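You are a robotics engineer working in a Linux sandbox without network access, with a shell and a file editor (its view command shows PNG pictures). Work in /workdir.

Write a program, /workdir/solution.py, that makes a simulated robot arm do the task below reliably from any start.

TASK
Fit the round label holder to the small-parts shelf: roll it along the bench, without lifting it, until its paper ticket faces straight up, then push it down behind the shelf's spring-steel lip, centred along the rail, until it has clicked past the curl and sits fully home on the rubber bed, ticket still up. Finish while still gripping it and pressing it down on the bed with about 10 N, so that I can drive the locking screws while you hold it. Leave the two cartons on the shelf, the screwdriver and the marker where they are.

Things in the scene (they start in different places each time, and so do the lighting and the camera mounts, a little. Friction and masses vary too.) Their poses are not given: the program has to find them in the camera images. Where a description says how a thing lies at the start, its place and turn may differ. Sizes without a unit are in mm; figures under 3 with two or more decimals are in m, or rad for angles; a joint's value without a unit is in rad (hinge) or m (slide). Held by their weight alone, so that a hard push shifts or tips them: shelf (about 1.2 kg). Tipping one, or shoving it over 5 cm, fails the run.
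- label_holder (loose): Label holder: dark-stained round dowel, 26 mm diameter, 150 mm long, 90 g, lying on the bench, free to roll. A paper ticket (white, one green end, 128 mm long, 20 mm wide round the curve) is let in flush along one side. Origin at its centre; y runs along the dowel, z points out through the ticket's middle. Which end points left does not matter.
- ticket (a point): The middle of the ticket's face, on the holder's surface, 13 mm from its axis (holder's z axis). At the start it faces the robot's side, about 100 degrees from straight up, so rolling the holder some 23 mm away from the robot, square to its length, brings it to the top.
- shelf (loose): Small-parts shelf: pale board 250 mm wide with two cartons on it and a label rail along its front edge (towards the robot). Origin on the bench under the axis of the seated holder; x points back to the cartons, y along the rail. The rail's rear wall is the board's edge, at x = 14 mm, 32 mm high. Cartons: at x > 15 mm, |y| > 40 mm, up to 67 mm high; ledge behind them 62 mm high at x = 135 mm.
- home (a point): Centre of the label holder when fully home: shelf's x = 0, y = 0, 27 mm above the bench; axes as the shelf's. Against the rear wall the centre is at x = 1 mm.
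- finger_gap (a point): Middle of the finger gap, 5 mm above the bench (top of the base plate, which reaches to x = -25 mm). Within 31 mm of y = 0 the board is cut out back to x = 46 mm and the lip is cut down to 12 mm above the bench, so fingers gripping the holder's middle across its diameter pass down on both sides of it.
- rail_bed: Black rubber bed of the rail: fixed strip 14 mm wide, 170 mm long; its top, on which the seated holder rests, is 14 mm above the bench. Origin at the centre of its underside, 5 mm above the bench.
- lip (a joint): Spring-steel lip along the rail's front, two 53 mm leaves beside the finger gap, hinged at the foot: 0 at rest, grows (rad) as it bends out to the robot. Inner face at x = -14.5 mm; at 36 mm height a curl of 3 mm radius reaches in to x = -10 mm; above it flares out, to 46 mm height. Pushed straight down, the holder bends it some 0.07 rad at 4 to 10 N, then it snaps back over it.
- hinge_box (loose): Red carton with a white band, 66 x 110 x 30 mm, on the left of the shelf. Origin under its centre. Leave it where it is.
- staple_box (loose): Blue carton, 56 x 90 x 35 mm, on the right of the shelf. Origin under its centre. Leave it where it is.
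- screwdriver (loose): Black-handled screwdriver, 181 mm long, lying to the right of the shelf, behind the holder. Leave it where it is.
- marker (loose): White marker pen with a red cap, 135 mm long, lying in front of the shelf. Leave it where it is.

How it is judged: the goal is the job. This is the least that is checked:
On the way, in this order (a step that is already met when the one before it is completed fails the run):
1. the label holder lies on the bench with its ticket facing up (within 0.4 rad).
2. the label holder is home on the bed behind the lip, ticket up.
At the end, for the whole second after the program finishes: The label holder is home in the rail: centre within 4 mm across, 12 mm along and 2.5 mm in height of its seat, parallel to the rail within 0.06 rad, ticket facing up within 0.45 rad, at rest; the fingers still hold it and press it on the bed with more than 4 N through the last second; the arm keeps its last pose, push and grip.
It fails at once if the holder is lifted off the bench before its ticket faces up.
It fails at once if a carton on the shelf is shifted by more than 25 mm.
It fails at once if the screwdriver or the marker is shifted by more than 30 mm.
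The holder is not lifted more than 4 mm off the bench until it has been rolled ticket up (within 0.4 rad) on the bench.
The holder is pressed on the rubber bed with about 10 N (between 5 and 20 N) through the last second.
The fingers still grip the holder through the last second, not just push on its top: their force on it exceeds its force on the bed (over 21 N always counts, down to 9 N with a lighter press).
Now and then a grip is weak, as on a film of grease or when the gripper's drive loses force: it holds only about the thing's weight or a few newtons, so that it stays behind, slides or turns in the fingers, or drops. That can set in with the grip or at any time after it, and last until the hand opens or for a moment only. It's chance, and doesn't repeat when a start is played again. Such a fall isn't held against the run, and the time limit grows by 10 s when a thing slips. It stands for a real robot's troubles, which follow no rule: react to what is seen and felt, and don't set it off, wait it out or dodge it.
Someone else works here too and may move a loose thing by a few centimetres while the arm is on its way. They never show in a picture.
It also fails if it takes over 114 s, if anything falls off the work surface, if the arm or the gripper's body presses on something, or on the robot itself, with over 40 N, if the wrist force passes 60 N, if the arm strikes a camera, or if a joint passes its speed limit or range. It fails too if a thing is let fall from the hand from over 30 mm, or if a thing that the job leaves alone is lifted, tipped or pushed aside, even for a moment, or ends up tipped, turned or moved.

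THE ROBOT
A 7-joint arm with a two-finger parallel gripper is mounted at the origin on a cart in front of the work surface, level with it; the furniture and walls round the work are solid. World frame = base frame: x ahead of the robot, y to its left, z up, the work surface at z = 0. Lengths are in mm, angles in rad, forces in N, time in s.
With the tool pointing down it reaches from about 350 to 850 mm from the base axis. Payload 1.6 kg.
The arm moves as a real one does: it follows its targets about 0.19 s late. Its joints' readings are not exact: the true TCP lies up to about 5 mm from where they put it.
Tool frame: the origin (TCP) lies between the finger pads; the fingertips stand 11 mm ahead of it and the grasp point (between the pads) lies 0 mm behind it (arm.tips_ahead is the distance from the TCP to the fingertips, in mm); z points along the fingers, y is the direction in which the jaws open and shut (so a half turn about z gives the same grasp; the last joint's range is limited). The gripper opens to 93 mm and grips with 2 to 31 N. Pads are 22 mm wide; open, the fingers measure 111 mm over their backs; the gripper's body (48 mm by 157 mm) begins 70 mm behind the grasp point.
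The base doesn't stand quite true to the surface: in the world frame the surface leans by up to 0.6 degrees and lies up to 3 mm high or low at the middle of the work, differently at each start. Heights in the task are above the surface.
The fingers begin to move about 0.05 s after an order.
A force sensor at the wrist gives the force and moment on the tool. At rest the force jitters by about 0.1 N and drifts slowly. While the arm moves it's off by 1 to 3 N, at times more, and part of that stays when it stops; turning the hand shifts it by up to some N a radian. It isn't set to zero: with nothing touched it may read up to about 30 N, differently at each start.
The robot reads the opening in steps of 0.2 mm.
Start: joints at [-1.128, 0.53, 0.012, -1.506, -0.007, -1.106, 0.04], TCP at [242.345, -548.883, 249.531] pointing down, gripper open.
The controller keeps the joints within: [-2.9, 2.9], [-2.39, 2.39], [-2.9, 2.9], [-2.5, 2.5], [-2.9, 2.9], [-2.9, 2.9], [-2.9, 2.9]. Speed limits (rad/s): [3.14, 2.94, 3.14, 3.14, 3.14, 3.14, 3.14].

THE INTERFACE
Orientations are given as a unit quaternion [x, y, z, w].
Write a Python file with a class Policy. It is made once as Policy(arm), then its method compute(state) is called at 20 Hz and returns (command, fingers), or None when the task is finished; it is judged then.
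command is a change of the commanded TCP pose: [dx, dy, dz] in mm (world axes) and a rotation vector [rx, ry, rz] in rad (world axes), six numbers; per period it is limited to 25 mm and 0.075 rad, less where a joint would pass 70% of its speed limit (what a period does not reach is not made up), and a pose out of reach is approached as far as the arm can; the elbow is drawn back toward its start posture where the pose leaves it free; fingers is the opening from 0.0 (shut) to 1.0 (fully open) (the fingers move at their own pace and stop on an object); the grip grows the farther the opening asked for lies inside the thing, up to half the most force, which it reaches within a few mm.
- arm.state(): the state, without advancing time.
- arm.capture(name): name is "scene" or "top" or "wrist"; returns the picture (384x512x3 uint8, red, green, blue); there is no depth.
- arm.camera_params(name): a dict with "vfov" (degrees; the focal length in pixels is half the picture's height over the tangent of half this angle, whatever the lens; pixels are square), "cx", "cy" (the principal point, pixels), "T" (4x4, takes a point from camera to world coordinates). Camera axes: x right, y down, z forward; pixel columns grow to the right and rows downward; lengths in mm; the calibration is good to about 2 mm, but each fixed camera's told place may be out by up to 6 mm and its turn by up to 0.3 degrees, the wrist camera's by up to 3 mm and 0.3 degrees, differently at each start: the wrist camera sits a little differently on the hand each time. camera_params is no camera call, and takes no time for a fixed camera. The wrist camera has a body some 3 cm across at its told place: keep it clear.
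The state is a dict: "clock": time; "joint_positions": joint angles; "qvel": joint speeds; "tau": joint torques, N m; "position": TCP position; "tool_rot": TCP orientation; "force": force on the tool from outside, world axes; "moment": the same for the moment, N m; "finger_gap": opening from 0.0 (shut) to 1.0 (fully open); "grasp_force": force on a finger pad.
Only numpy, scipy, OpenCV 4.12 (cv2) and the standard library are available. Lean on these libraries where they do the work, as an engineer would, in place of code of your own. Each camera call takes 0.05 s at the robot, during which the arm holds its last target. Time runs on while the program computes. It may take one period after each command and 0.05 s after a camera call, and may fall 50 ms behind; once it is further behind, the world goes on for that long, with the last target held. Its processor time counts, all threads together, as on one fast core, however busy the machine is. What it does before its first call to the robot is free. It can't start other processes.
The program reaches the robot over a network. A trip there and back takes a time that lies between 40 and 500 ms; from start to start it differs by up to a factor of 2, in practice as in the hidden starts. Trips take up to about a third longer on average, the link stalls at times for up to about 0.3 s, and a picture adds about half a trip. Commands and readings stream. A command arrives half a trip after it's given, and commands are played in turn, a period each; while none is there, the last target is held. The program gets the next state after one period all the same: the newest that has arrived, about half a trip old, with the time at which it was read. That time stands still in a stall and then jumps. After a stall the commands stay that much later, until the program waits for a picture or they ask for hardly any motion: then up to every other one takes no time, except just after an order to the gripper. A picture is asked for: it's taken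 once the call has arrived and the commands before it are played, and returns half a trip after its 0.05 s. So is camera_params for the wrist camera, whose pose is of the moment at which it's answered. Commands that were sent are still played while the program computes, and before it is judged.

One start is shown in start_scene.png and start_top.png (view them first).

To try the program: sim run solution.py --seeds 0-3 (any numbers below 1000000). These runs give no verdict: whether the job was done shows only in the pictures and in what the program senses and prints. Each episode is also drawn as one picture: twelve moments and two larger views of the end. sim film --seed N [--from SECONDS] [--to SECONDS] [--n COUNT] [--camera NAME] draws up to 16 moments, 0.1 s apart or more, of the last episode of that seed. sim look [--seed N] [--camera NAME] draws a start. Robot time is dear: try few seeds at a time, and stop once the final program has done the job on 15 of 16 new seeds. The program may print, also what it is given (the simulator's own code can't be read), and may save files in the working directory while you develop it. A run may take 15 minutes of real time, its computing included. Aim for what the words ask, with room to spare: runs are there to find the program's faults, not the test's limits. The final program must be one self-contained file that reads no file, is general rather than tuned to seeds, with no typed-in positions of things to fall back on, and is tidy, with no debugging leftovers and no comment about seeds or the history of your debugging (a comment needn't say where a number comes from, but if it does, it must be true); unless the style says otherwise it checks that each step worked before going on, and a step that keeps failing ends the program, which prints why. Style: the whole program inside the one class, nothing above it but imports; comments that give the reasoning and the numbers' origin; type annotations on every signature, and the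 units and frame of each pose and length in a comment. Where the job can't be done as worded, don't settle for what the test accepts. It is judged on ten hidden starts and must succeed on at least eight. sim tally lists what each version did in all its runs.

View /workdir/start_scene.png

View /workdir/start_top.png

```bash
cd /workdir; ls -la; sim --help; sim run --help; sim look --help; sim film --help; nproc; python3 --version
```

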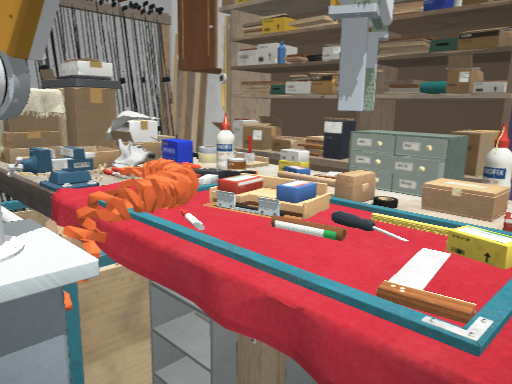

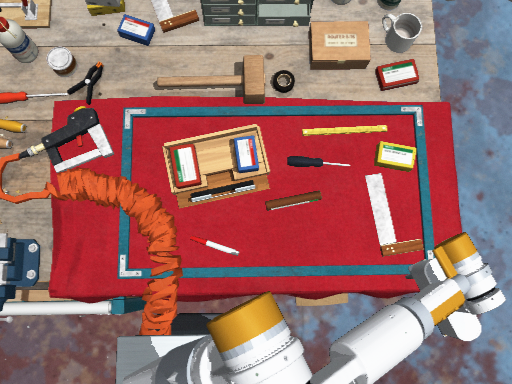

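```text
total 616
drwxr-xr-x  3 agent agent   4096 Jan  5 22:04 .
drwxr-xr-x 23 root  root    4096 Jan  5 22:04 ..
drwxr-xr-x  2 agent agent   4096 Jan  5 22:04 pics
-rw-r--r--  1 agent agent 278678 Jan  1  1970 start_scene.png
-rw-r--r--  1 agent agent 332503 Jan  1  1970 start_top.png
usage: sim [-h] {run,look,film,tally} ...

positional arguments:
  {run,look,film,tally}

options:
  -h, --help            show this help message and exit
usage: sim run [-h] [--seeds SEEDS] [--film] program

positional arguments:
  program

options:
  -h, --help     show this help message and exit
  --seeds SEEDS
  --film
usage: sim look [-h] [--seed SEED] [--camera CAMERA]

options:
  -h, --help       show this help message and exit
  --seed SEED
  --camera CAMERA
usage: sim film [-h] [--seed SEED] [--from START] [--to STOP] [--n N]
                [--camera CAMERA]

options:
  -h, --help       show this help message and exit
  --seed SEED
  --from START
  --to STOP
  --n N
  --camera CAMERA
4
Python 3.13.15
```

```bash
cd /workdir; for s in 0 1 2 3 4 5; do sim look --seed $s --camera top; done; sim look --seed 0 --camera wrist; ls pics; python3 -c "import cv2,scipy,matplotlib"
```

```text
picture: /workdir/pics/look_1.png
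picture: /workdir/pics/look_2.png
picture: /workdir/pics/look_3.png
picture: /workdir/pics/look_4.png
picture: /workdir/pics/look_5.png
picture: /workdir/pics/look_6.png
picture: /workdir/pics/look_7.png
look_1.png
look_2.png
look_3.png
look_4.png
look_5.png
look_6.png
look_7.png
Traceback (most recent call last):
  File "<string>", line 1, in <module>
    import cv2,scipy,matplotlib
ModuleNotFoundError: No module named 'matplotlib'
```

```bash
cd /workdir; python3 -c "
import cv2,numpy as np
I=[cv2.imread(f'pics/look_{i}.png') for i in range(1,8)]
print([i.shape for i in I])
cv2.imwrite('m.png',np.vstack([np.hstack(I[:3]),np.hstack(I[3:6])]))
a=cv2.imread('start_top.png')[100:280,140:380]
cv2.imwrite('z.png',cv2.resize(a,None,fx=5,fy=5,interpolation=cv2.INTER_CUBIC))"
```

View /workdir/m.png

View /workdir/z.png

View /workdir/pics/look_7.png

```text
[(384, 512, 3), (384, 512, 3), (384, 512, 3), (384, 512, 3), (384, 512, 3), (384, 512, 3), (384, 512, 3)]
```

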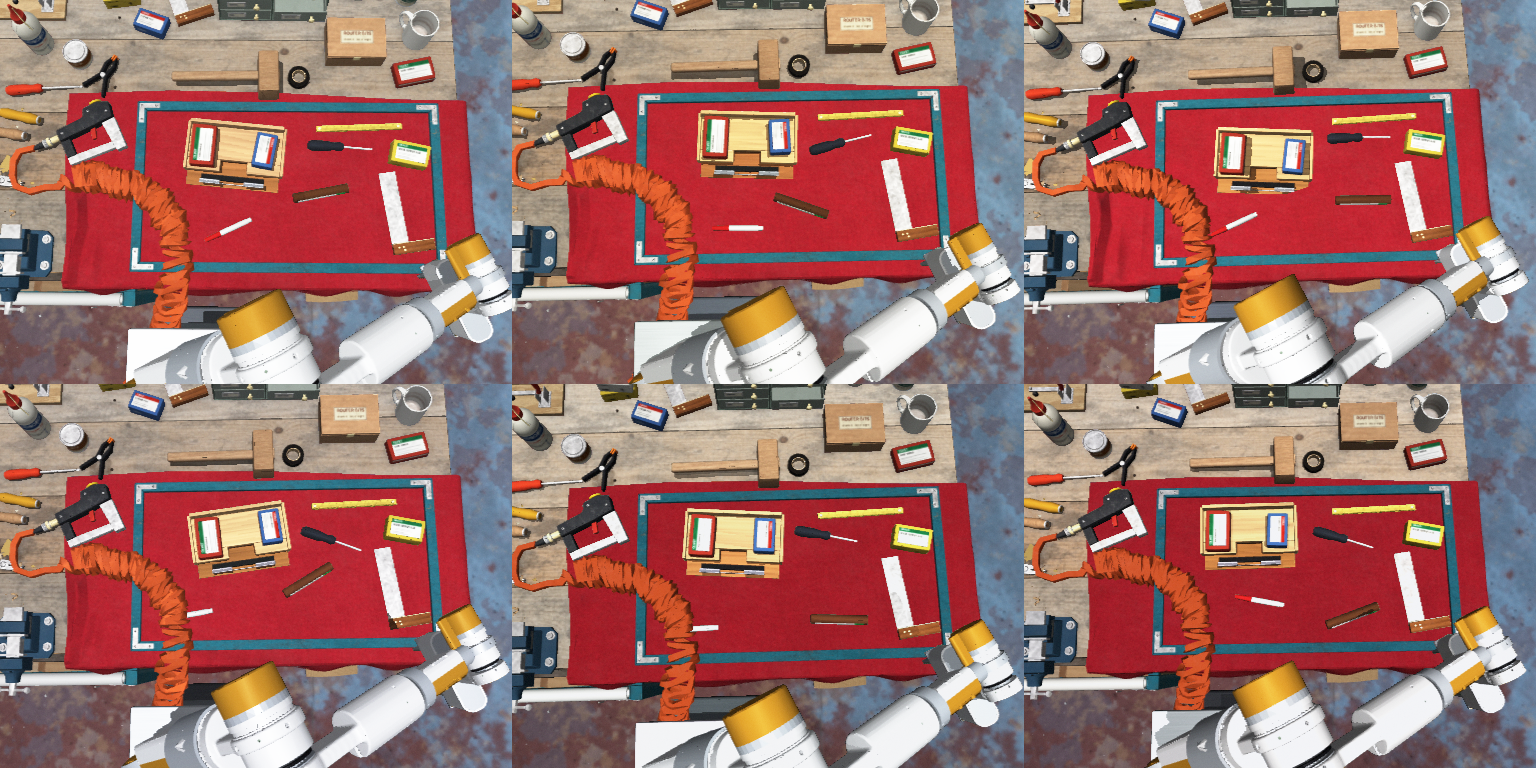

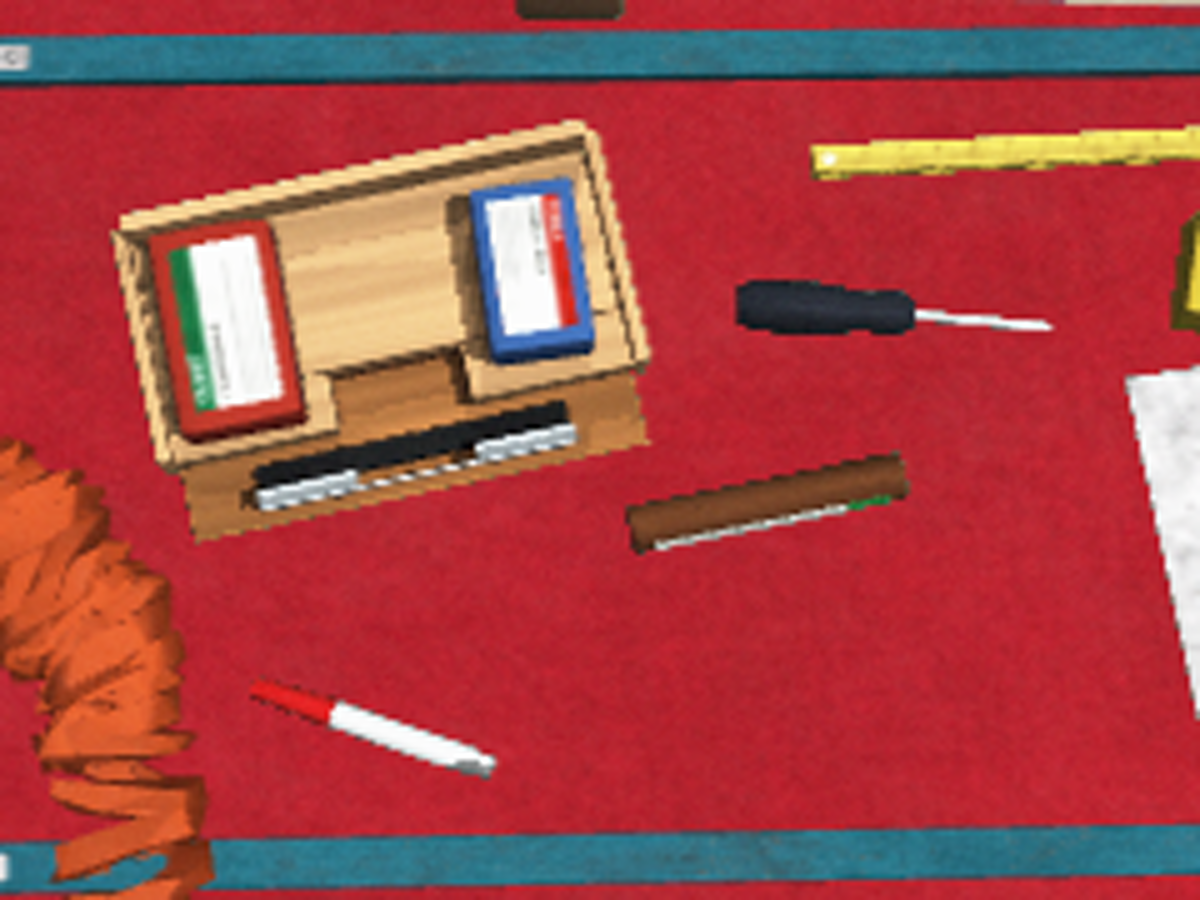

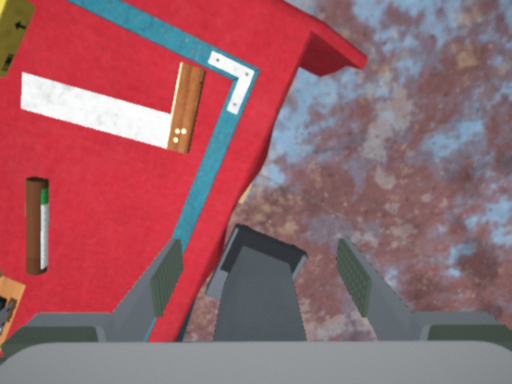

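```bash
cd /workdir; mkdir -p d; cat > p0.py <<'E'
import numpy as np, cv2, pickle, time
np.set_printoptions(precision=4,suppress=True,linewidth=150)
class Policy:
    def __init__(s,arm):
        s.arm=arm
        print([a for a in dir(arm) if not a.startswith('_')])
    def compute(s,st):
        print(st)
        D={}
        for n in ('top','scene','wrist'):
            p=s.arm.camera_params(n); print(n,p, s.arm.state()['clock'])
            D[n]=(s.arm.capture(n),p); print(s.arm.state()['clock'])
        pickle.dump((D,st),open('d/p0_%d.pkl'%(time.time()*1000%1e9),'wb'))
        return None
E
sim run p0.py --seeds 0-1; ls d pics
```

```text
seed 0: ran (4.11 s)
  peaks (forces smoothed over 0.04 s; joint_speed as a share of its limit): {'wrist_N': 0.01, 'joint_speed': 0.0}
  printed:
    ['MotionError', 'camera_params', 'capture', 'state', 'tips_ahead']
    {'clock': 0.0, 'joint_positions': array([-1.1278,  0.5307,  0.0119, -1.5056, -0.0066, -1.1062,  0.0404]), 'qvel': array([-0.0036, -0.0014, -0.0031,  0.    ,  0.0019,  0.0059,  0.0005]), 'tau': array([ -0.1381, -28.944 ,  -1.2606,   9.6012,  -0.4279,   0.0278,   0.0389]), 'position': array([ 242.3878, -548.8032,  249.0449]), 'tool_rot': array([ 0.8378, -0.5459, -0.0003, -0.0003]), 'force': array([  8.9678,  17.5779, -29.4647]), 'moment': array([ 0.5598, -0.0261,  0.1525]), 'grasp_force': 0.0, 'finger_gap': 1.0009869126796824}
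    top {'vfov': 41.66457122499021, 'cx': 253.6798045731332, 'cy': 187.52422771670064, 'T': array([[   0.0026,   -0.9844,    0.1758,  284.5919],
           [  -1.    ,   -0.002 ,    0.0037, -167.8607],
           [  -0.0032,   -0.1758,   -0.9844, 1349.4218],
           [   0.    ,    0.    ,    0.    ,    1.    ]])} 0.0
    0.5167
    scene {'vfov': 49.76188447102469, 'cx': 258.9560322208113, 'cy': 191.55783755909135, 'T': array([[   0.6734,   -0.166 ,    0.7204, -130.3825],
           [  -0.7384,   -0.1034,    0.6664, -770.077 ],
           [  -0.0362,   -0.9807,   -0.1922,  220.9814],
           [   0.    ,    0.    ,    0.    ,    1.    ]])} 0.5167
    1.325
    wrist {'vfov': 69.65944145840909, 'cx': 256.6001666438848, 'cy': 195.99112183927923, 'T': array([[  -0.9146,   -0.3859,   -0.1206,  276.2801],
           [  -0.4043,    0.8731,    0.2725, -622.2028],
           [   0.0002,    0.298 ,   -0.9546,  389.9614],
           [   0.    ,    0.    ,    0.    ,    1.    ]])} 1.775
    2.575
seed 1: ran (3.91 s)
  peaks (forces smoothed over 0.04 s; joint_speed as a share of its limit): {'wrist_N': 0.02, 'joint_speed': 0.0}
  printed:
    ['MotionError', 'camera_params', 'capture', 'state', 'tips_ahead']
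    {'clock': 0.0, 'joint_positions': array([-1.1278,  0.5307,  0.0119, -1.5057, -0.0066, -1.1061,  0.0404]), 'qvel': array([-0.003 , -0.0001,  0.0043,  0.0024,  0.002 ,  0.0044,  0.002 ]), 'tau': array([  0.1713, -28.96  ,  -1.1394,   9.6397,  -0.3737,   0.0406,   0.0382]), 'position': array([ 242.3784, -548.8099,  249.0374]), 'tool_rot': array([ 0.8378, -0.5459, -0.0003, -0.0003]), 'force': array([  2.712 , -16.5138,  -7.5913]), 'moment': array([ 0.0463, -0.0063,  0.0109]), 'grasp_force': 0.0, 'finger_gap': 1.0009869126796824}
    top {'vfov': 41.66457122499021, 'cx': 253.6798045731332, 'cy': 187.52422771670064, 'T': array([[  -0.0191,   -0.9895,    0.1436,  295.2543],
           [  -0.9998,    0.0182,   -0.0072, -170.3053],
           [   0.0045,   -0.1437,   -0.9896, 1343.7954],
           [   0.    ,    0.    ,    0.    ,    1.    ]])} 0.0
    0.4667
    scene {'vfov': 49.76188447102469, 'cx': 258.9560322208113, 'cy': 191.55783755909135, 'T': array([[   0.6727,   -0.1601,    0.7224, -112.3719],
           [  -0.7399,   -0.1337,    0.6593, -750.3295],
           [  -0.0089,   -0.978 ,   -0.2084,  229.4564],
           [   0.    ,    0.    ,    0.    ,    1.    ]])} 0.4667
    1.1667
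    wrist {'vfov': 69.65944145840909, 'cx': 256.6001666438848, 'cy': 195.99112183927923, 'T': array([[  -0.9146,   -0.3859,   -0.1206,  276.2691],
           [  -0.4043,    0.8731,    0.2725, -622.2079],
           [   0.0002,    0.298 ,   -0.9546,  389.9634],
           [   0.    ,    0.    ,    0.    ,    1.    ]])} 1.625
    2.3917
2 run
d:
p0_186880112.pkl
p0_186880200.pkl

pics:
look_1.png
look_2.png
look_3.png
look_4.png
look_5.png
look_6.png
look_7.png
```

```bash
cd /workdir; cat > t0.py <<'E'
import cv2,numpy as np,pickle,glob
from scipy.spatial.transform import Rotation as R
out=[]
for f in sorted(glob.glob('d/p0*')):
    D,st=pickle.load(open(f,'rb'))
    H=np.eye(4);H[:3,:3]=R.from_quat(st['tool_rot']).as_matrix();H[:3,3]=st['position']
    print((np.linalg.inv(H)@D['wrist'][1]['T']).round(4))
    im,p=D['top']
    fl=192/np.tan(np.radians(p['vfov'])/2)
    X,Y=np.meshgrid(np.arange(850,250,-1.),np.arange(300,-650,-1.),indexing='ij')
    P=(np.stack([X,Y,0*X+13],-1)-p['T'][:3,3])@p['T'][:3,:3]
    o=cv2.remap(im,(P[...,0]/P[...,2]*fl+p['cx']).astype('f4'),(P[...,1]/P[...,2]*fl+p['cy']).astype('f4'),cv2.INTER_LINEAR)
    out.append(o[...,::-1])
cv2.imwrite('m.png',np.vstack(out))
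a=cv2.imread('start_top.png');h=cv2.cvtColor(a,cv2.COLOR_BGR2HSV)
for n,(x,y) in dict(cloth=(300,230),holder=(292,199),board=(215,155),plate=(264,182),plate2=(222,180),bed=(222,190),sq=(402,249),hose=(160,230)).items(): print(n,a[y,x,::-1],h[y,x])
E
python3 t0.py
```

View /workdir/m.png

```text
[[ 5.00000e-04 -9.54800e-01 -2.97200e-01  8.07160e+01]
 [ 1.00000e+00  4.00000e-04  4.00000e-04 -1.36950e+00]
 [-3.00000e-04 -2.97200e-01  9.54800e-01 -1.40993e+02]
 [ 0.00000e+00  0.00000e+00  0.00000e+00  1.00000e+00]]
[[ 5.000000e-04 -9.548000e-01 -2.972000e-01  8.071700e+01]
 [ 1.000000e+00  4.000000e-04  4.000000e-04 -1.372400e+00]
 [-3.000000e-04 -2.972000e-01  9.548000e-01 -1.409842e+02]
 [ 0.000000e+00  0.000000e+00  0.000000e+00  1.000000e+00]]
cloth [179  34  46] [178 207 179]
holder [126  75  44] [ 11 166 126]
board [234 191 135] [ 17 108 234]
plate [170 111  63] [ 13 161 170]
plate2 [194 126  71] [ 13 162 194]
bed [32 35 32] [60 22 35]
sq [167  98  55] [ 12 171 167]
hose [229  99  50] [  8 199 229]
```

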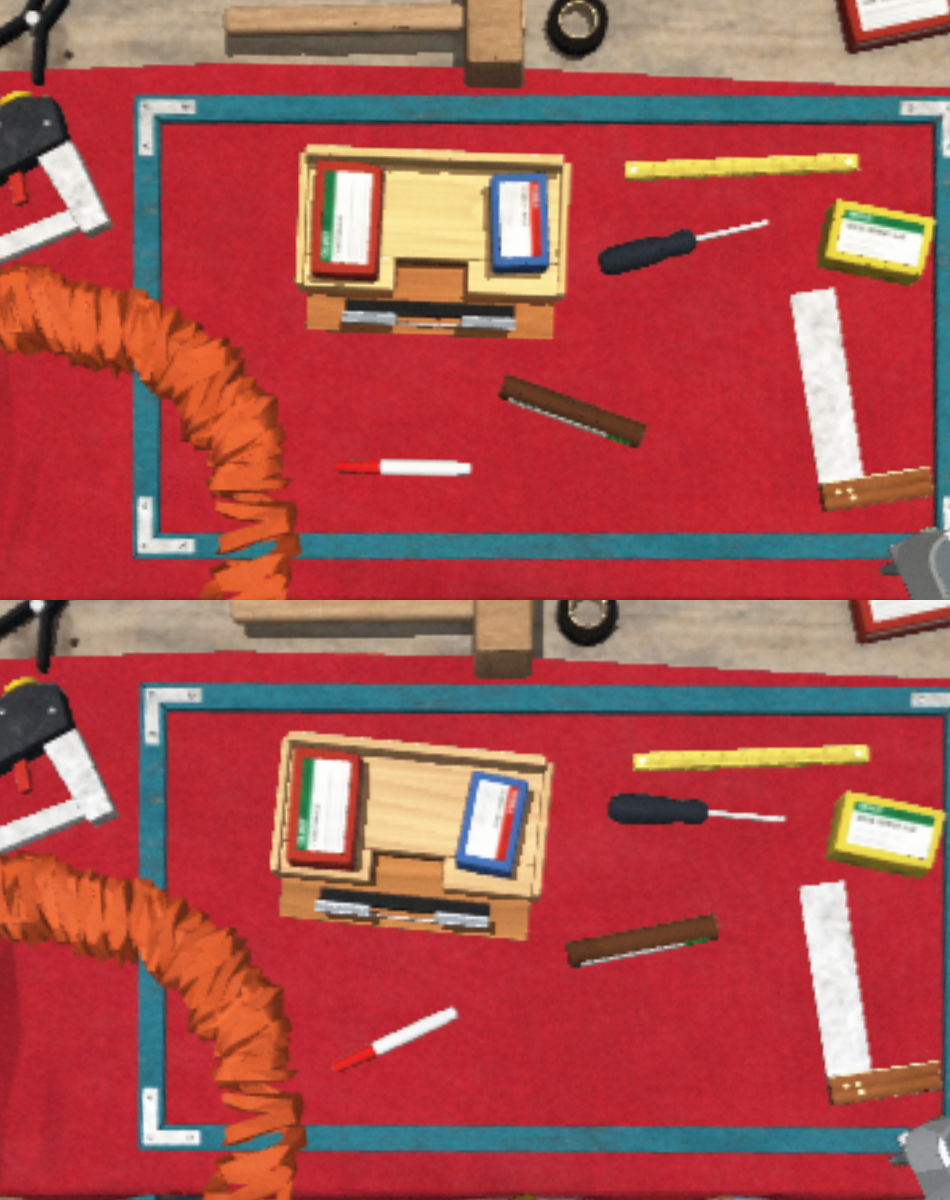

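```bash
cd /workdir; cat > base.txt <<'E'
import numpy as np, cv2, pickle, time
from scipy.spatial.transform import Rotation as R
np.set_printoptions(precision=2,suppress=True,linewidth=150)
class Policy:
    def __init__(s,arm):
        s.arm=arm; s.st=arm.state(); s.p=np.array(s.st['position']); s.r=R.from_quat(s.st['tool_rot']); s.f=1.0
        s.g=s.job(); s.log=[]; s.pics=[]
    def compute(s,st):
        s.st=st; s.log.append((dict(st),s.p.copy(),s.f))
        try: return next(s.g),s.f
        except StopIteration:
            pickle.dump((s.log,s.pics),open('d/'+s.name+'.pkl','wb')); return None
    def down(s,yaw): return R.from_euler('z',yaw-np.pi/2)*R.from_euler('x',np.pi)
    def step(s,p,r):
        c=np.r_[p-s.p,(r*s.r.inv()).as_rotvec()]; s.p=np.array(p,float); s.r=r; return c
    def move(s,p,r=None,v=200):
        r=s.r if r is None else r; p0,r0=s.p.copy(),s.r; w=(r*r0.inv()).as_rotvec(); p=np.array(p,float)
        n=int(max(4,1.57*20*max(np.linalg.norm(p-p0)/v,np.linalg.norm(w)/0.9)))
        for i in range(1,n+1):
            u=.5-.5*np.cos(np.pi*i/n); yield s.step(p0+u*(p-p0),R.from_rotvec(u*w)*r0)
    def wait(s,t):
        for i in range(int(t*20)): yield np.zeros(6)
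    def pic(s,tag,scene=False):
        yield from s.wait(.4)
        im=s.arm.capture('wrist'); cp=s.arm.camera_params('wrist'); st=s.arm.state()
        s.pics.append((tag,im,cp,st))
        if scene: s.pics.append((tag+'s',s.arm.capture('scene'),s.arm.camera_params('scene'),st))
        print(tag,st['clock'],s.p,st['position']-s.p,(R.from_quat(st['tool_rot'])*s.r.inv()).as_rotvec()*1000,st['force'])
        yield np.zeros(6)
E
cat base.txt > p1.py; cat >> p1.py <<'E'
    name='p1'
    def job(s):
        yield from s.move([530,-105,130],s.down(-.1)); yield from s.pic('sh130')
        yield from s.move([530,-105,85]); yield from s.pic('sh85')
        yield from s.move([509,-342,100],s.down(.18)); yield from s.pic('h100')
        s.f=0
        yield from s.move([509,-342,55]); yield from s.wait(.5); yield from s.pic('h55',True)
        s.f=.6
        yield from s.move([509,-342,55],s.down(.18-np.pi/2)); yield from s.pic('h55b',True)
        yield from s.move([509,-342,46]); yield from s.wait(1)
        f0=s.st['force'].copy()
        while s.st['force'][2]-f0[2]<3 and s.p[2]>30:
            yield s.step(s.p+[0,0,-.1],s.r)
        yield from s.wait(1); yield from s.pic('touch',True)
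        yield from s.move(s.p+[0,0,20]); yield from s.pic('up')
E
sim run p1.py --seeds 0
cat > show.py <<'E'
import sys,pickle,cv2,numpy as np
log,pics=pickle.load(open(sys.argv[1],'rb'))[:2]
I=[]
for t,im,*_ in pics:
    a=im[...,::-1].copy(); cv2.putText(a,str(t),(5,375),0,.6,(0,255,255),1); I.append(a)
while len(I)%3: I.append(I[0]*0)
cv2.imwrite('m.png',np.vstack([np.hstack(I[i:i+3]) for i in range(0,len(I),3)]))
E
cat > lg.py <<'E'
import sys,pickle,numpy as np
np.set_printoptions(precision=2,suppress=True,linewidth=170)
log=pickle.load(open(sys.argv[1],'rb'))[0]
a,b,k=float(sys.argv[2]),float(sys.argv[3]),int(sys.argv[4])
L=[l for l in log if a<=l[0]['clock']<=b]; f0=L[0][0]['force']
for st,p,f in L[::k]: print('%.2f'%st['clock'],p,st['position']-p,st['force']-f0,'%.2f %.1f %.1f'%(f,st['finger_gap']*93,st['grasp_force']))
E
python3 show.py d/p1.pkl; python3 lg.py d/p1.pkl 0 99 6
```

View /workdir/m.png

```text
seed 0: ran (34.48 s)
  peaks (forces smoothed over 0.04 s; joint_speed as a share of its limit): {'wrist_N': 16.71, 'joint_speed': 0.24}
  printed:
    sh130 5.7083 [ 530. -105.  130.] [ 0.18 -0.11  0.46] [-0.91  0.03  0.02] [ 10.34  16.85 -29.44]
    sh85 7.7417 [ 530. -105.   85.] [-0.01 -0.08  0.59] [-0.86  0.02 -0.03] [ 10.38  17.11 -29.46]
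    h100 11.3167 [ 509. -342.  100.] [-0.04 -0.07  0.5 ] [-0.88 -0.04  0.03] [  9.53  17.41 -29.56]
    h55 13.8667 [ 509. -342.   55.] [ 0.01 -0.11  0.49] [-0.99 -0.24 -0.01] [  9.61  17.4  -29.33]
    h55b 19.0333 [ 509. -342.   55.] [-0.04 -0.08  0.48] [-0.07  0.9  -0.01] [ 11.25  13.14 -29.56]
    touch 29.9833 [ 509.  -342.    33.2] [ 1.26 -0.08  1.77] [-0.59 -0.79  0.35] [ 10.75  17.29 -13.13]
    up 32.675 [ 509.  -342.    53.2] [-0.11 -0.03  0.26] [0.16 1.18 0.  ] [ 11.38  13.27 -29.49]
seed 0 drawn, picture: /workdir/pics/film_3_0.png
1 run
0.00 [ 242.39 -548.8   249.04] [0. 0. 0.] [0. 0. 0.] 1.00 93.1 0.0
0.05 [ 245.91 -543.37  247.59] [-3.52 -5.44  1.46] [-0.02 -0.01  0.01] 1.00 93.1 0.0
0.36 [ 256.3  -527.33  243.29] [-13.91 -21.49   5.77] [ 0.02 -0.32  0.01] 1.00 93.1 0.0
0.68 [ 273.06 -501.48  236.35] [-28.   -43.65  11.91] [-0.47  0.06  0.13] 1.00 93.1 0.0
0.97 [ 295.35 -467.08  227.12] [-41.26 -63.9   17.61] [-0.39 -0.17 -0.22] 1.00 93.1 0.0
1.28 [ 322.09 -425.81  216.05] [-51.95 -80.49  22.08] [-0.38 -0.11  0.16] 1.00 93.1 0.0
1.56 [ 351.98 -379.7   203.68] [-62.42 -96.83  26.49] [-0.33  0.11  0.01] 1.00 93.1 0.0
1.84 [ 383.54 -331.    190.62] [ -69.88 -108.45   29.66] [ 0.33 -0.15 -0.15] 1.00 93.1 0.0
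2.17 [ 415.23 -282.1   177.51] [ -70.11 -108.83   29.82] [ 0.12 -0.16 -0.3 ] 1.00 93.1 0.0
2.43 [ 445.49 -235.4   164.98] [ -73.62 -113.95   31.38] [ 0.8   0.02 -0.55] 1.00 93.1 0.0
2.76 [ 472.86 -193.18  153.65] [ -69.14 -107.4    30.18] [ 1.35  0.48 -0.67] 1.00 93.1 0.0
3.04 [ 495.98 -157.5   144.08] [-63.18 -98.05  27.65] [ 0.82 -0.29  0.56] 1.00 93.1 0.0
3.37 [ 513.72 -130.13  136.74] [-51.23 -77.13  21.56] [ 0.96 -1.07 -0.11] 1.00 93.1 0.0
3.63 [ 525.21 -112.39  131.98] [-40.59 -60.67  17.15] [ 0.75 -0.62 -0.92] 1.00 93.1 0.0
3.98 [ 529.9  -105.15  130.04] [-22.17 -32.18   9.47] [ 0.99 -0.41  0.28] 1.00 93.1 0.0
4.28 [ 530. -105.  130.] [ -8.56 -13.01   3.91] [ 1.61 -0.65  0.21] 1.00 93.1 0.0
5.87 [ 530.   -105.    121.53] [ 0.19 -0.1   8.94] [ 1.3  -0.66  0.08] 1.00 93.1 0.0
6.17 [ 530. -105.   85.] [ 0.   -0.09 45.49] [ 1.14 -0.63  0.06] 1.00 93.1 0.0
6.47 [ 530. -105.   85.] [ 1.3  -0.41 40.51] [ 1.03 -0.82  0.92] 1.00 93.1 0.0
8.01 [ 529.4  -111.77   85.43] [0.57 6.69 0.08] [ 1.44 -0.51  0.08] 1.00 93.1 0.0
8.28 [ 526.44 -145.21   87.54] [ 3.53 40.13 -2.05] [ 1.41 -0.51 -0.12] 1.00 93.1 0.0
8.57 [ 521.71 -198.53   90.92] [ 7.92 90.76 -5.54] [ 1.65 -0.4  -0.19] 1.00 93.1 0.0
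8.89 [ 516.43 -258.2    94.7 ] [ 10.8  125.77  -7.98] [ 1.14 -0.72 -0.07] 1.00 93.1 0.0
9.21 [ 511.92 -309.05   97.91] [ 11.4  126.4   -6.96] [ 0.61 -1.01 -0.63] 1.00 93.1 0.0
9.45 [ 509.34 -338.18   99.76] [  9.78 108.55  -5.9 ] [ 1.19 -0.24  0.46] 1.00 93.1 0.0
9.81 [ 509. -342.  100.] [ 4.01 46.54 -2.08] [ 0.72 -0.52 -0.03] 1.00 93.1 0.0
11.39 [ 509. -342.  100.] [-0.04 -0.08  0.48] [ 0.68 -0.16  0.16] 1.00 93.1 0.0
11.65 [ 509.   -342.     57.23] [-0.04 -0.08 43.26] [0.64 0.05 0.09] 0.00 93.1 0.0
11.94 [ 509. -342.   55.] [-0.09 -0.05 45.38] [0.8  0.07 0.1 ] 0.00 88.1 0.0
12.25 [ 509. -342.   55.] [ 0.27 -0.27 17.02] [ 0.74  0.47 -0.31] 0.00 5.6 0.0
12.58 [ 509. -342.   55.] [-0.14 -0.04  0.97] [ 0.85 -0.04  0.02] 0.00 0.4 0.0
14.86 [ 509. -342.   55.] [-0.04 -0.08  0.48] [ 0.6  -0.21  0.07] 0.60 0.4 0.0
15.12 [ 509. -342.   55.] [-0.04 -0.07  0.48] [ 0.6  -0.13  0.09] 0.60 0.4 0.0
15.44 [ 509. -342.   55.] [-0.01 -0.05  0.51] [ 0.63 -0.21  0.08] 0.60 51.3 0.0
15.74 [ 509. -342.   55.] [-0.07 -0.08  0.49] [ 1.38 -0.23  0.18] 0.60 55.8 0.0
16.01 [ 509. -342.   55.] [-0.08 -0.07  0.46] [ 1.04 -0.39  0.4 ] 0.60 55.8 0.0
16.36 [ 509. -342.   55.] [-0.09 -0.06  0.43] [ 2.11 -1.41 -0.05] 0.60 55.8 0.0
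16.63 [ 509. -342.   55.] [-0.1  -0.06  0.41] [ 2.3  -1.61 -0.05] 0.60 55.8 0.0
16.96 [ 509. -342.   55.] [-0.09 -0.07  0.39] [ 2.32 -2.92 -0.05] 0.60 55.8 0.0
17.23 [ 509. -342.   55.] [-0.07 -0.07  0.38] [ 2.64 -3.53 -0.14] 0.60 55.8 0.0
17.57 [ 509. -342.   55.] [-0.05 -0.09  0.38] [ 2.25 -3.26 -0.73] 0.60 55.8 0.0
19.84 [ 509.   -342.     53.68] [-0.04 -0.07  1.8 ] [ 2.46 -4.22  0.01] 0.60 55.8 0.0
20.14 [ 509. -342.   46.] [-0.05 -0.09  9.49] [ 2.22 -4.53  0.09] 0.60 55.8 0.0
20.46 [ 509. -342.   46.] [ 0.24 -0.32  8.52] [ 2.32 -4.31  0.24] 0.60 55.8 0.0
20.75 [ 509. -342.   46.] [-0.28  0.1   0.76] [ 2.29 -4.29  0.13] 0.60 55.8 0.0
21.02 [ 509.  -342.    45.9] [-0.16 -0.04  0.32] [ 2.1  -4.18  0.21] 0.60 55.8 0.0
21.35 [ 509.  -342.    45.3] [-0.05 -0.09  1.19] [ 2.2  -4.37  0.05] 0.60 55.8 0.0
21.63 [ 509.  -342.    44.7] [-0.04 -0.09  1.77] [ 2.27 -4.32  0.06] 0.60 55.8 0.0
21.95 [ 509.  -342.    44.1] [-0.05 -0.07  1.85] [ 2.19 -4.26  0.15] 0.60 55.8 0.0
22.15 [ 509.  -342.    43.5] [-0.05 -0.09  2.06] [ 2.07 -4.11  0.04] 0.60 55.8 0.0
22.55 [ 509.  -342.    42.9] [-0.05 -0.06  1.88] [ 2.21 -4.26 -0.11] 0.60 55.8 0.0
22.86 [ 509.  -342.    42.3] [-0.06 -0.09  2.04] [ 2.5  -4.07  0.05] 0.60 55.8 0.0
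23.13 [ 509.  -342.    41.7] [-0.04 -0.08  2.13] [ 2.4  -4.31  0.17] 0.60 55.8 0.0
23.43 [ 509.  -342.    41.1] [-0.05 -0.08  2.12] [ 2.29 -4.19  0.15] 0.60 55.8 0.0
23.73 [ 509.  -342.    40.5] [-0.04 -0.09  2.13] [ 2.15 -4.4   0.12] 0.60 55.8 0.0
24.06 [ 509.  -342.    39.9] [-0.04 -0.07  2.08] [ 2.24 -4.34 -0.1 ] 0.60 55.8 0.0
24.32 [ 509.  -342.    39.3] [-0.04 -0.08  2.15] [ 2.38 -4.38  0.22] 0.60 55.8 0.0
24.64 [ 509.  -342.    38.7] [-0.05 -0.08  2.15] [ 2.29 -4.27 -0.01] 0.60 55.8 0.0
24.96 [ 509.  -342.    38.1] [-0.04 -0.08  2.17] [ 2.02 -4.21  0.02] 0.60 55.8 0.0
25.25 [ 509.  -342.    37.5] [-0.04 -0.08  2.21] [ 2.34 -4.48  0.01] 0.60 55.8 0.0
25.53 [ 509.  -342.    36.9] [-0.02 -0.08  2.29] [ 2.14 -4.24  0.24] 0.60 55.8 0.0
25.86 [ 509.  -342.    36.3] [ 0.01 -0.13  2.37] [ 2.17 -4.15  0.25] 0.60 55.8 0.0
26.15 [ 509.  -342.    35.7] [ 0.08 -0.16  2.54] [ 2.23 -4.46  0.18] 0.60 55.8 0.0
26.46 [ 509.  -342.    35.1] [-0.02 -0.09  2.26] [ 2.13 -4.31  0.23] 0.60 55.8 0.0
26.73 [ 509.  -342.    34.5] [-0.04 -0.08  2.25] [ 2.17 -4.44  0.07] 0.60 55.8 0.0
26.92 [ 509.  -342.    33.9] [-0.03 -0.08  2.48] [ 2.2  -4.42  0.22] 0.60 55.8 0.1
27.32 [ 509.  -342.    33.3] [ 0.12 -0.14  2.5 ] [ 2.18 -3.86  2.82] 0.60 55.8 1.4
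27.65 [ 509.  -342.    33.2] [ 0.37 -0.15  2.27] [ 2.04 -2.92  7.  ] 0.60 55.8 3.5
27.95 [ 509.  -342.    33.2] [ 0.81 -0.11  2.04] [ 1.8  -1.84 11.18] 0.60 55.8 5.5
28.26 [ 509.  -342.    33.2] [ 1.07 -0.1   1.91] [ 1.49 -0.83 13.12] 0.60 55.8 6.6
28.42 [ 509.  -342.    33.2] [ 1.12 -0.1   1.87] [ 1.38 -0.7  14.34] 0.60 55.8 7.0
30.87 [ 509.  -342.    33.2] [ 1.27 -0.09  1.77] [ 1.57 -0.4  16.43] 0.60 55.8 8.1
31.15 [ 509.  -342.    53.2] [  1.28  -0.09 -18.23] [ 1.55 -0.44 16.33] 0.60 55.8 8.1
31.48 [ 509.  -342.    53.2] [  0.96  -0.   -17.58] [ 2.47 -4.02  2.11] 0.60 55.8 1.1
```

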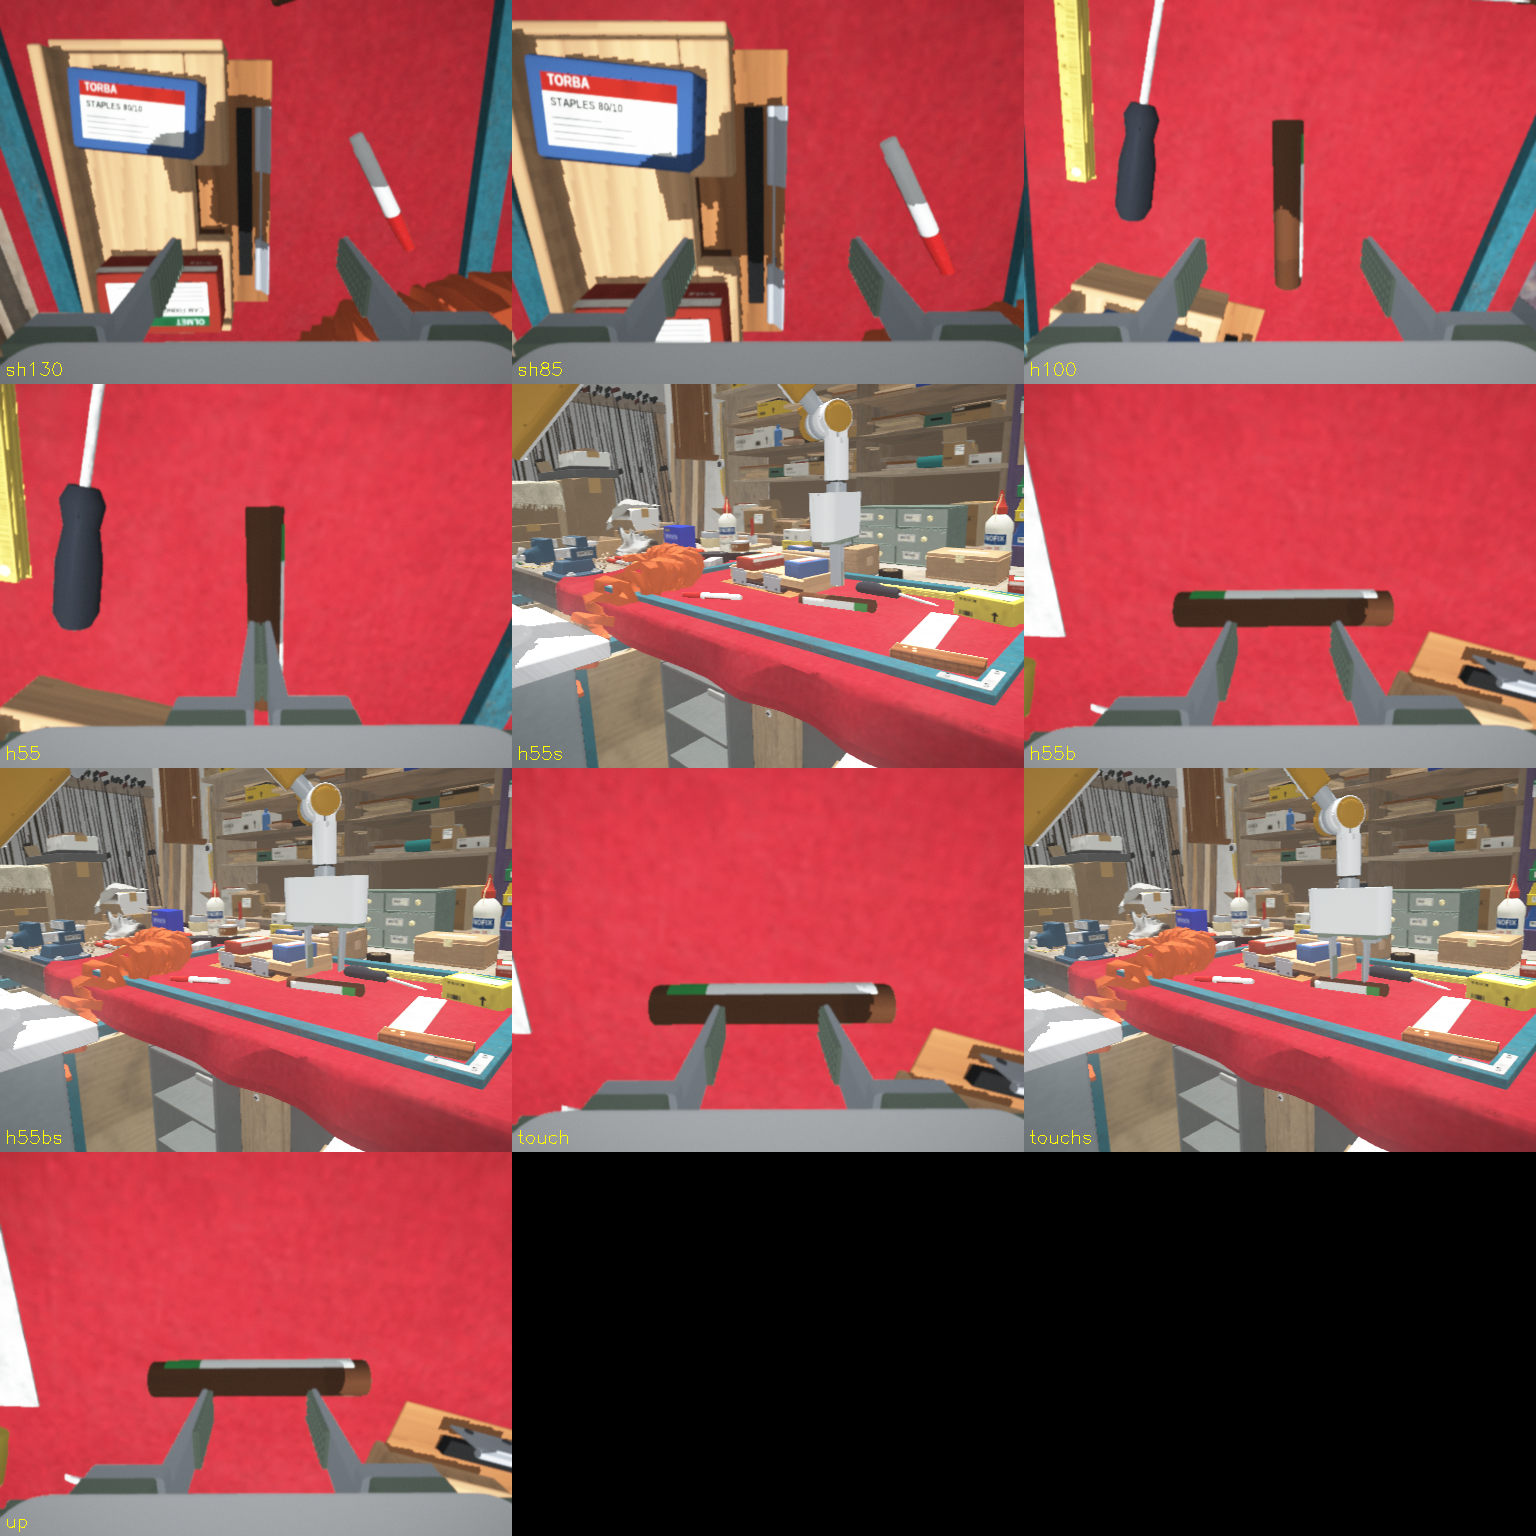

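```bash
cd /workdir; cat > t1.py <<'E'
import cv2,numpy as np,pickle
from scipy.spatial.transform import Rotation as R
log,pics=pickle.load(open('d/p1.pkl','rb'))
P={p[0]:p for p in pics}
def crop(t,x0,y0,x1,y1,k,pts=[]):
    _,im,cp,st=P[t]
    a=cv2.resize(im[y0:y1,x0:x1,::-1],None,fx=k,fy=k,interpolation=cv2.INTER_NEAREST)
    f=192/np.tan(np.radians(cp['vfov'])/2)
    for p in pts:
        w=R.from_quat(st['tool_rot']).apply(p)+st['position']; c=(w-cp['T'][:3,3])@cp['T'][:3,:3]
        u,v=c[0]/c[2]*f+cp['cx'],c[1]/c[2]*f+cp['cy']
        cv2.circle(a,(int((u-x0+.5)*k),int((v-y0+.5)*k)),2,(0,255,255),-1)
    return a
a=crop('h100',120,110,400,350,4,[[x,y,z] for x in(-11,11) for y in(-46.5,46.5) for z in (11,0,-11)])
b=crop('sh85',150,10,320,250,4)
cv2.imwrite('z.png',np.hstack([a,b]))
print(P['h100'][1][180,242:285]); print(P['sh85'][1][150,215:282])
for t in P: print(t,P[t][3]['joint_positions'].round(2))
E
python3 t1.py | tr -d '\n' | fold -w 200
```

View /workdir/z.png

```text
[[223  58  73] [225  63  77] [224  59  73] [226  62  75] [225  60  74] [226  61  77] [210  57  68] [133  47  45] [ 75  43  33] [ 67  45  35] [ 68  46  33] [ 66  43  30] [ 68  46  32] [ 69  46  32] [ 6
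8  46  33] [ 66  44  31] [ 67  44  31] [ 67  45  32] [ 67  45  33] [ 66  45  33] [ 65  44  31] [ 64  41  30] [ 66  43  32] [ 66  43  32] [ 65  44  31] [ 63  41  30] [ 62  41  29] [ 66  44  32] [ 61  4
2  30] [ 63  42  30] [ 62  42  32] [ 63  42  31] [ 63  39  29] [ 63  42  31] [ 95  86  84] [152 155 156] [163 167 169] [173 146 148] [210  96 104] [225  71  84] [226  65  79] [226  65  79] [226  66  8
0]][[118  93  68] [120  94  70] [118  92  68] [121  96  71] [114  90  66] [110  86  64] [108  83  63] [108  85  61] [105  77  54] [104  72  48] [100  67  42] [ 99  68  43] [101  66  42] [101  67  43] 
[ 98  65  41] [ 98  66  43] [ 94  63  41] [ 84  55  37] [ 49  36  28] [ 27  25  24] [ 22  23  24] [ 19  23  22] [ 22  22  24] [ 22  24  22] [ 24  24  24] [ 22  21  21] [ 20  20  20] [ 21  22  23] [ 22
  24  23] [ 19  20  20] [ 20  22  23] [ 22  22  22] [ 22  23  23] [ 22  21  24] [ 24  24  23] [ 29  26  23] [ 58  43  31] [ 87  60  40] [ 94  63  42] [ 96  73  60] [100  95  97] [107 111 117] [113 117
 124] [115 121 128] [115 120 128] [115 121 127] [111 117 124] [105 112 117] [101 106 111] [104 107 115] [103 105 113] [103 108 114] [101 107 113] [103 108 114] [102 107 114] [102 107 114] [105 109 117
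] [106 111 118] [110 114 120] [135 106 114] [179  73  84] [196  56  68] [198  54  65] [201  57  67] [202  55  66] [203  54  67] [205  55  67]]sh130 [-0.11  0.59 -0.07 -1.79  0.06 -0.77  1.46]sh85 [-0.
11  0.66 -0.06 -1.82  0.06 -0.67  1.46]h100 [-0.58  0.72  0.04 -1.62 -0.04 -0.81  0.86]h55 [-0.57  0.78  0.02 -1.63 -0.03 -0.72  0.85]h55s [-0.57  0.78  0.02 -1.63 -0.03 -0.72  0.85]h55b [-0.43  0.84 
-0.21 -1.57  0.23 -0.76  2.22]h55bs [-0.43  0.84 -0.21 -1.57  0.23 -0.76  2.22]touch [-0.55  0.82 -0.01 -1.63  0.01 -0.69  2.39]touchs [-0.55  0.82 -0.01 -1.63  0.01 -0.69  2.39]up [-0.55  0.79 -0.01 
-1.62  0.01 -0.73  2.4 ]
```

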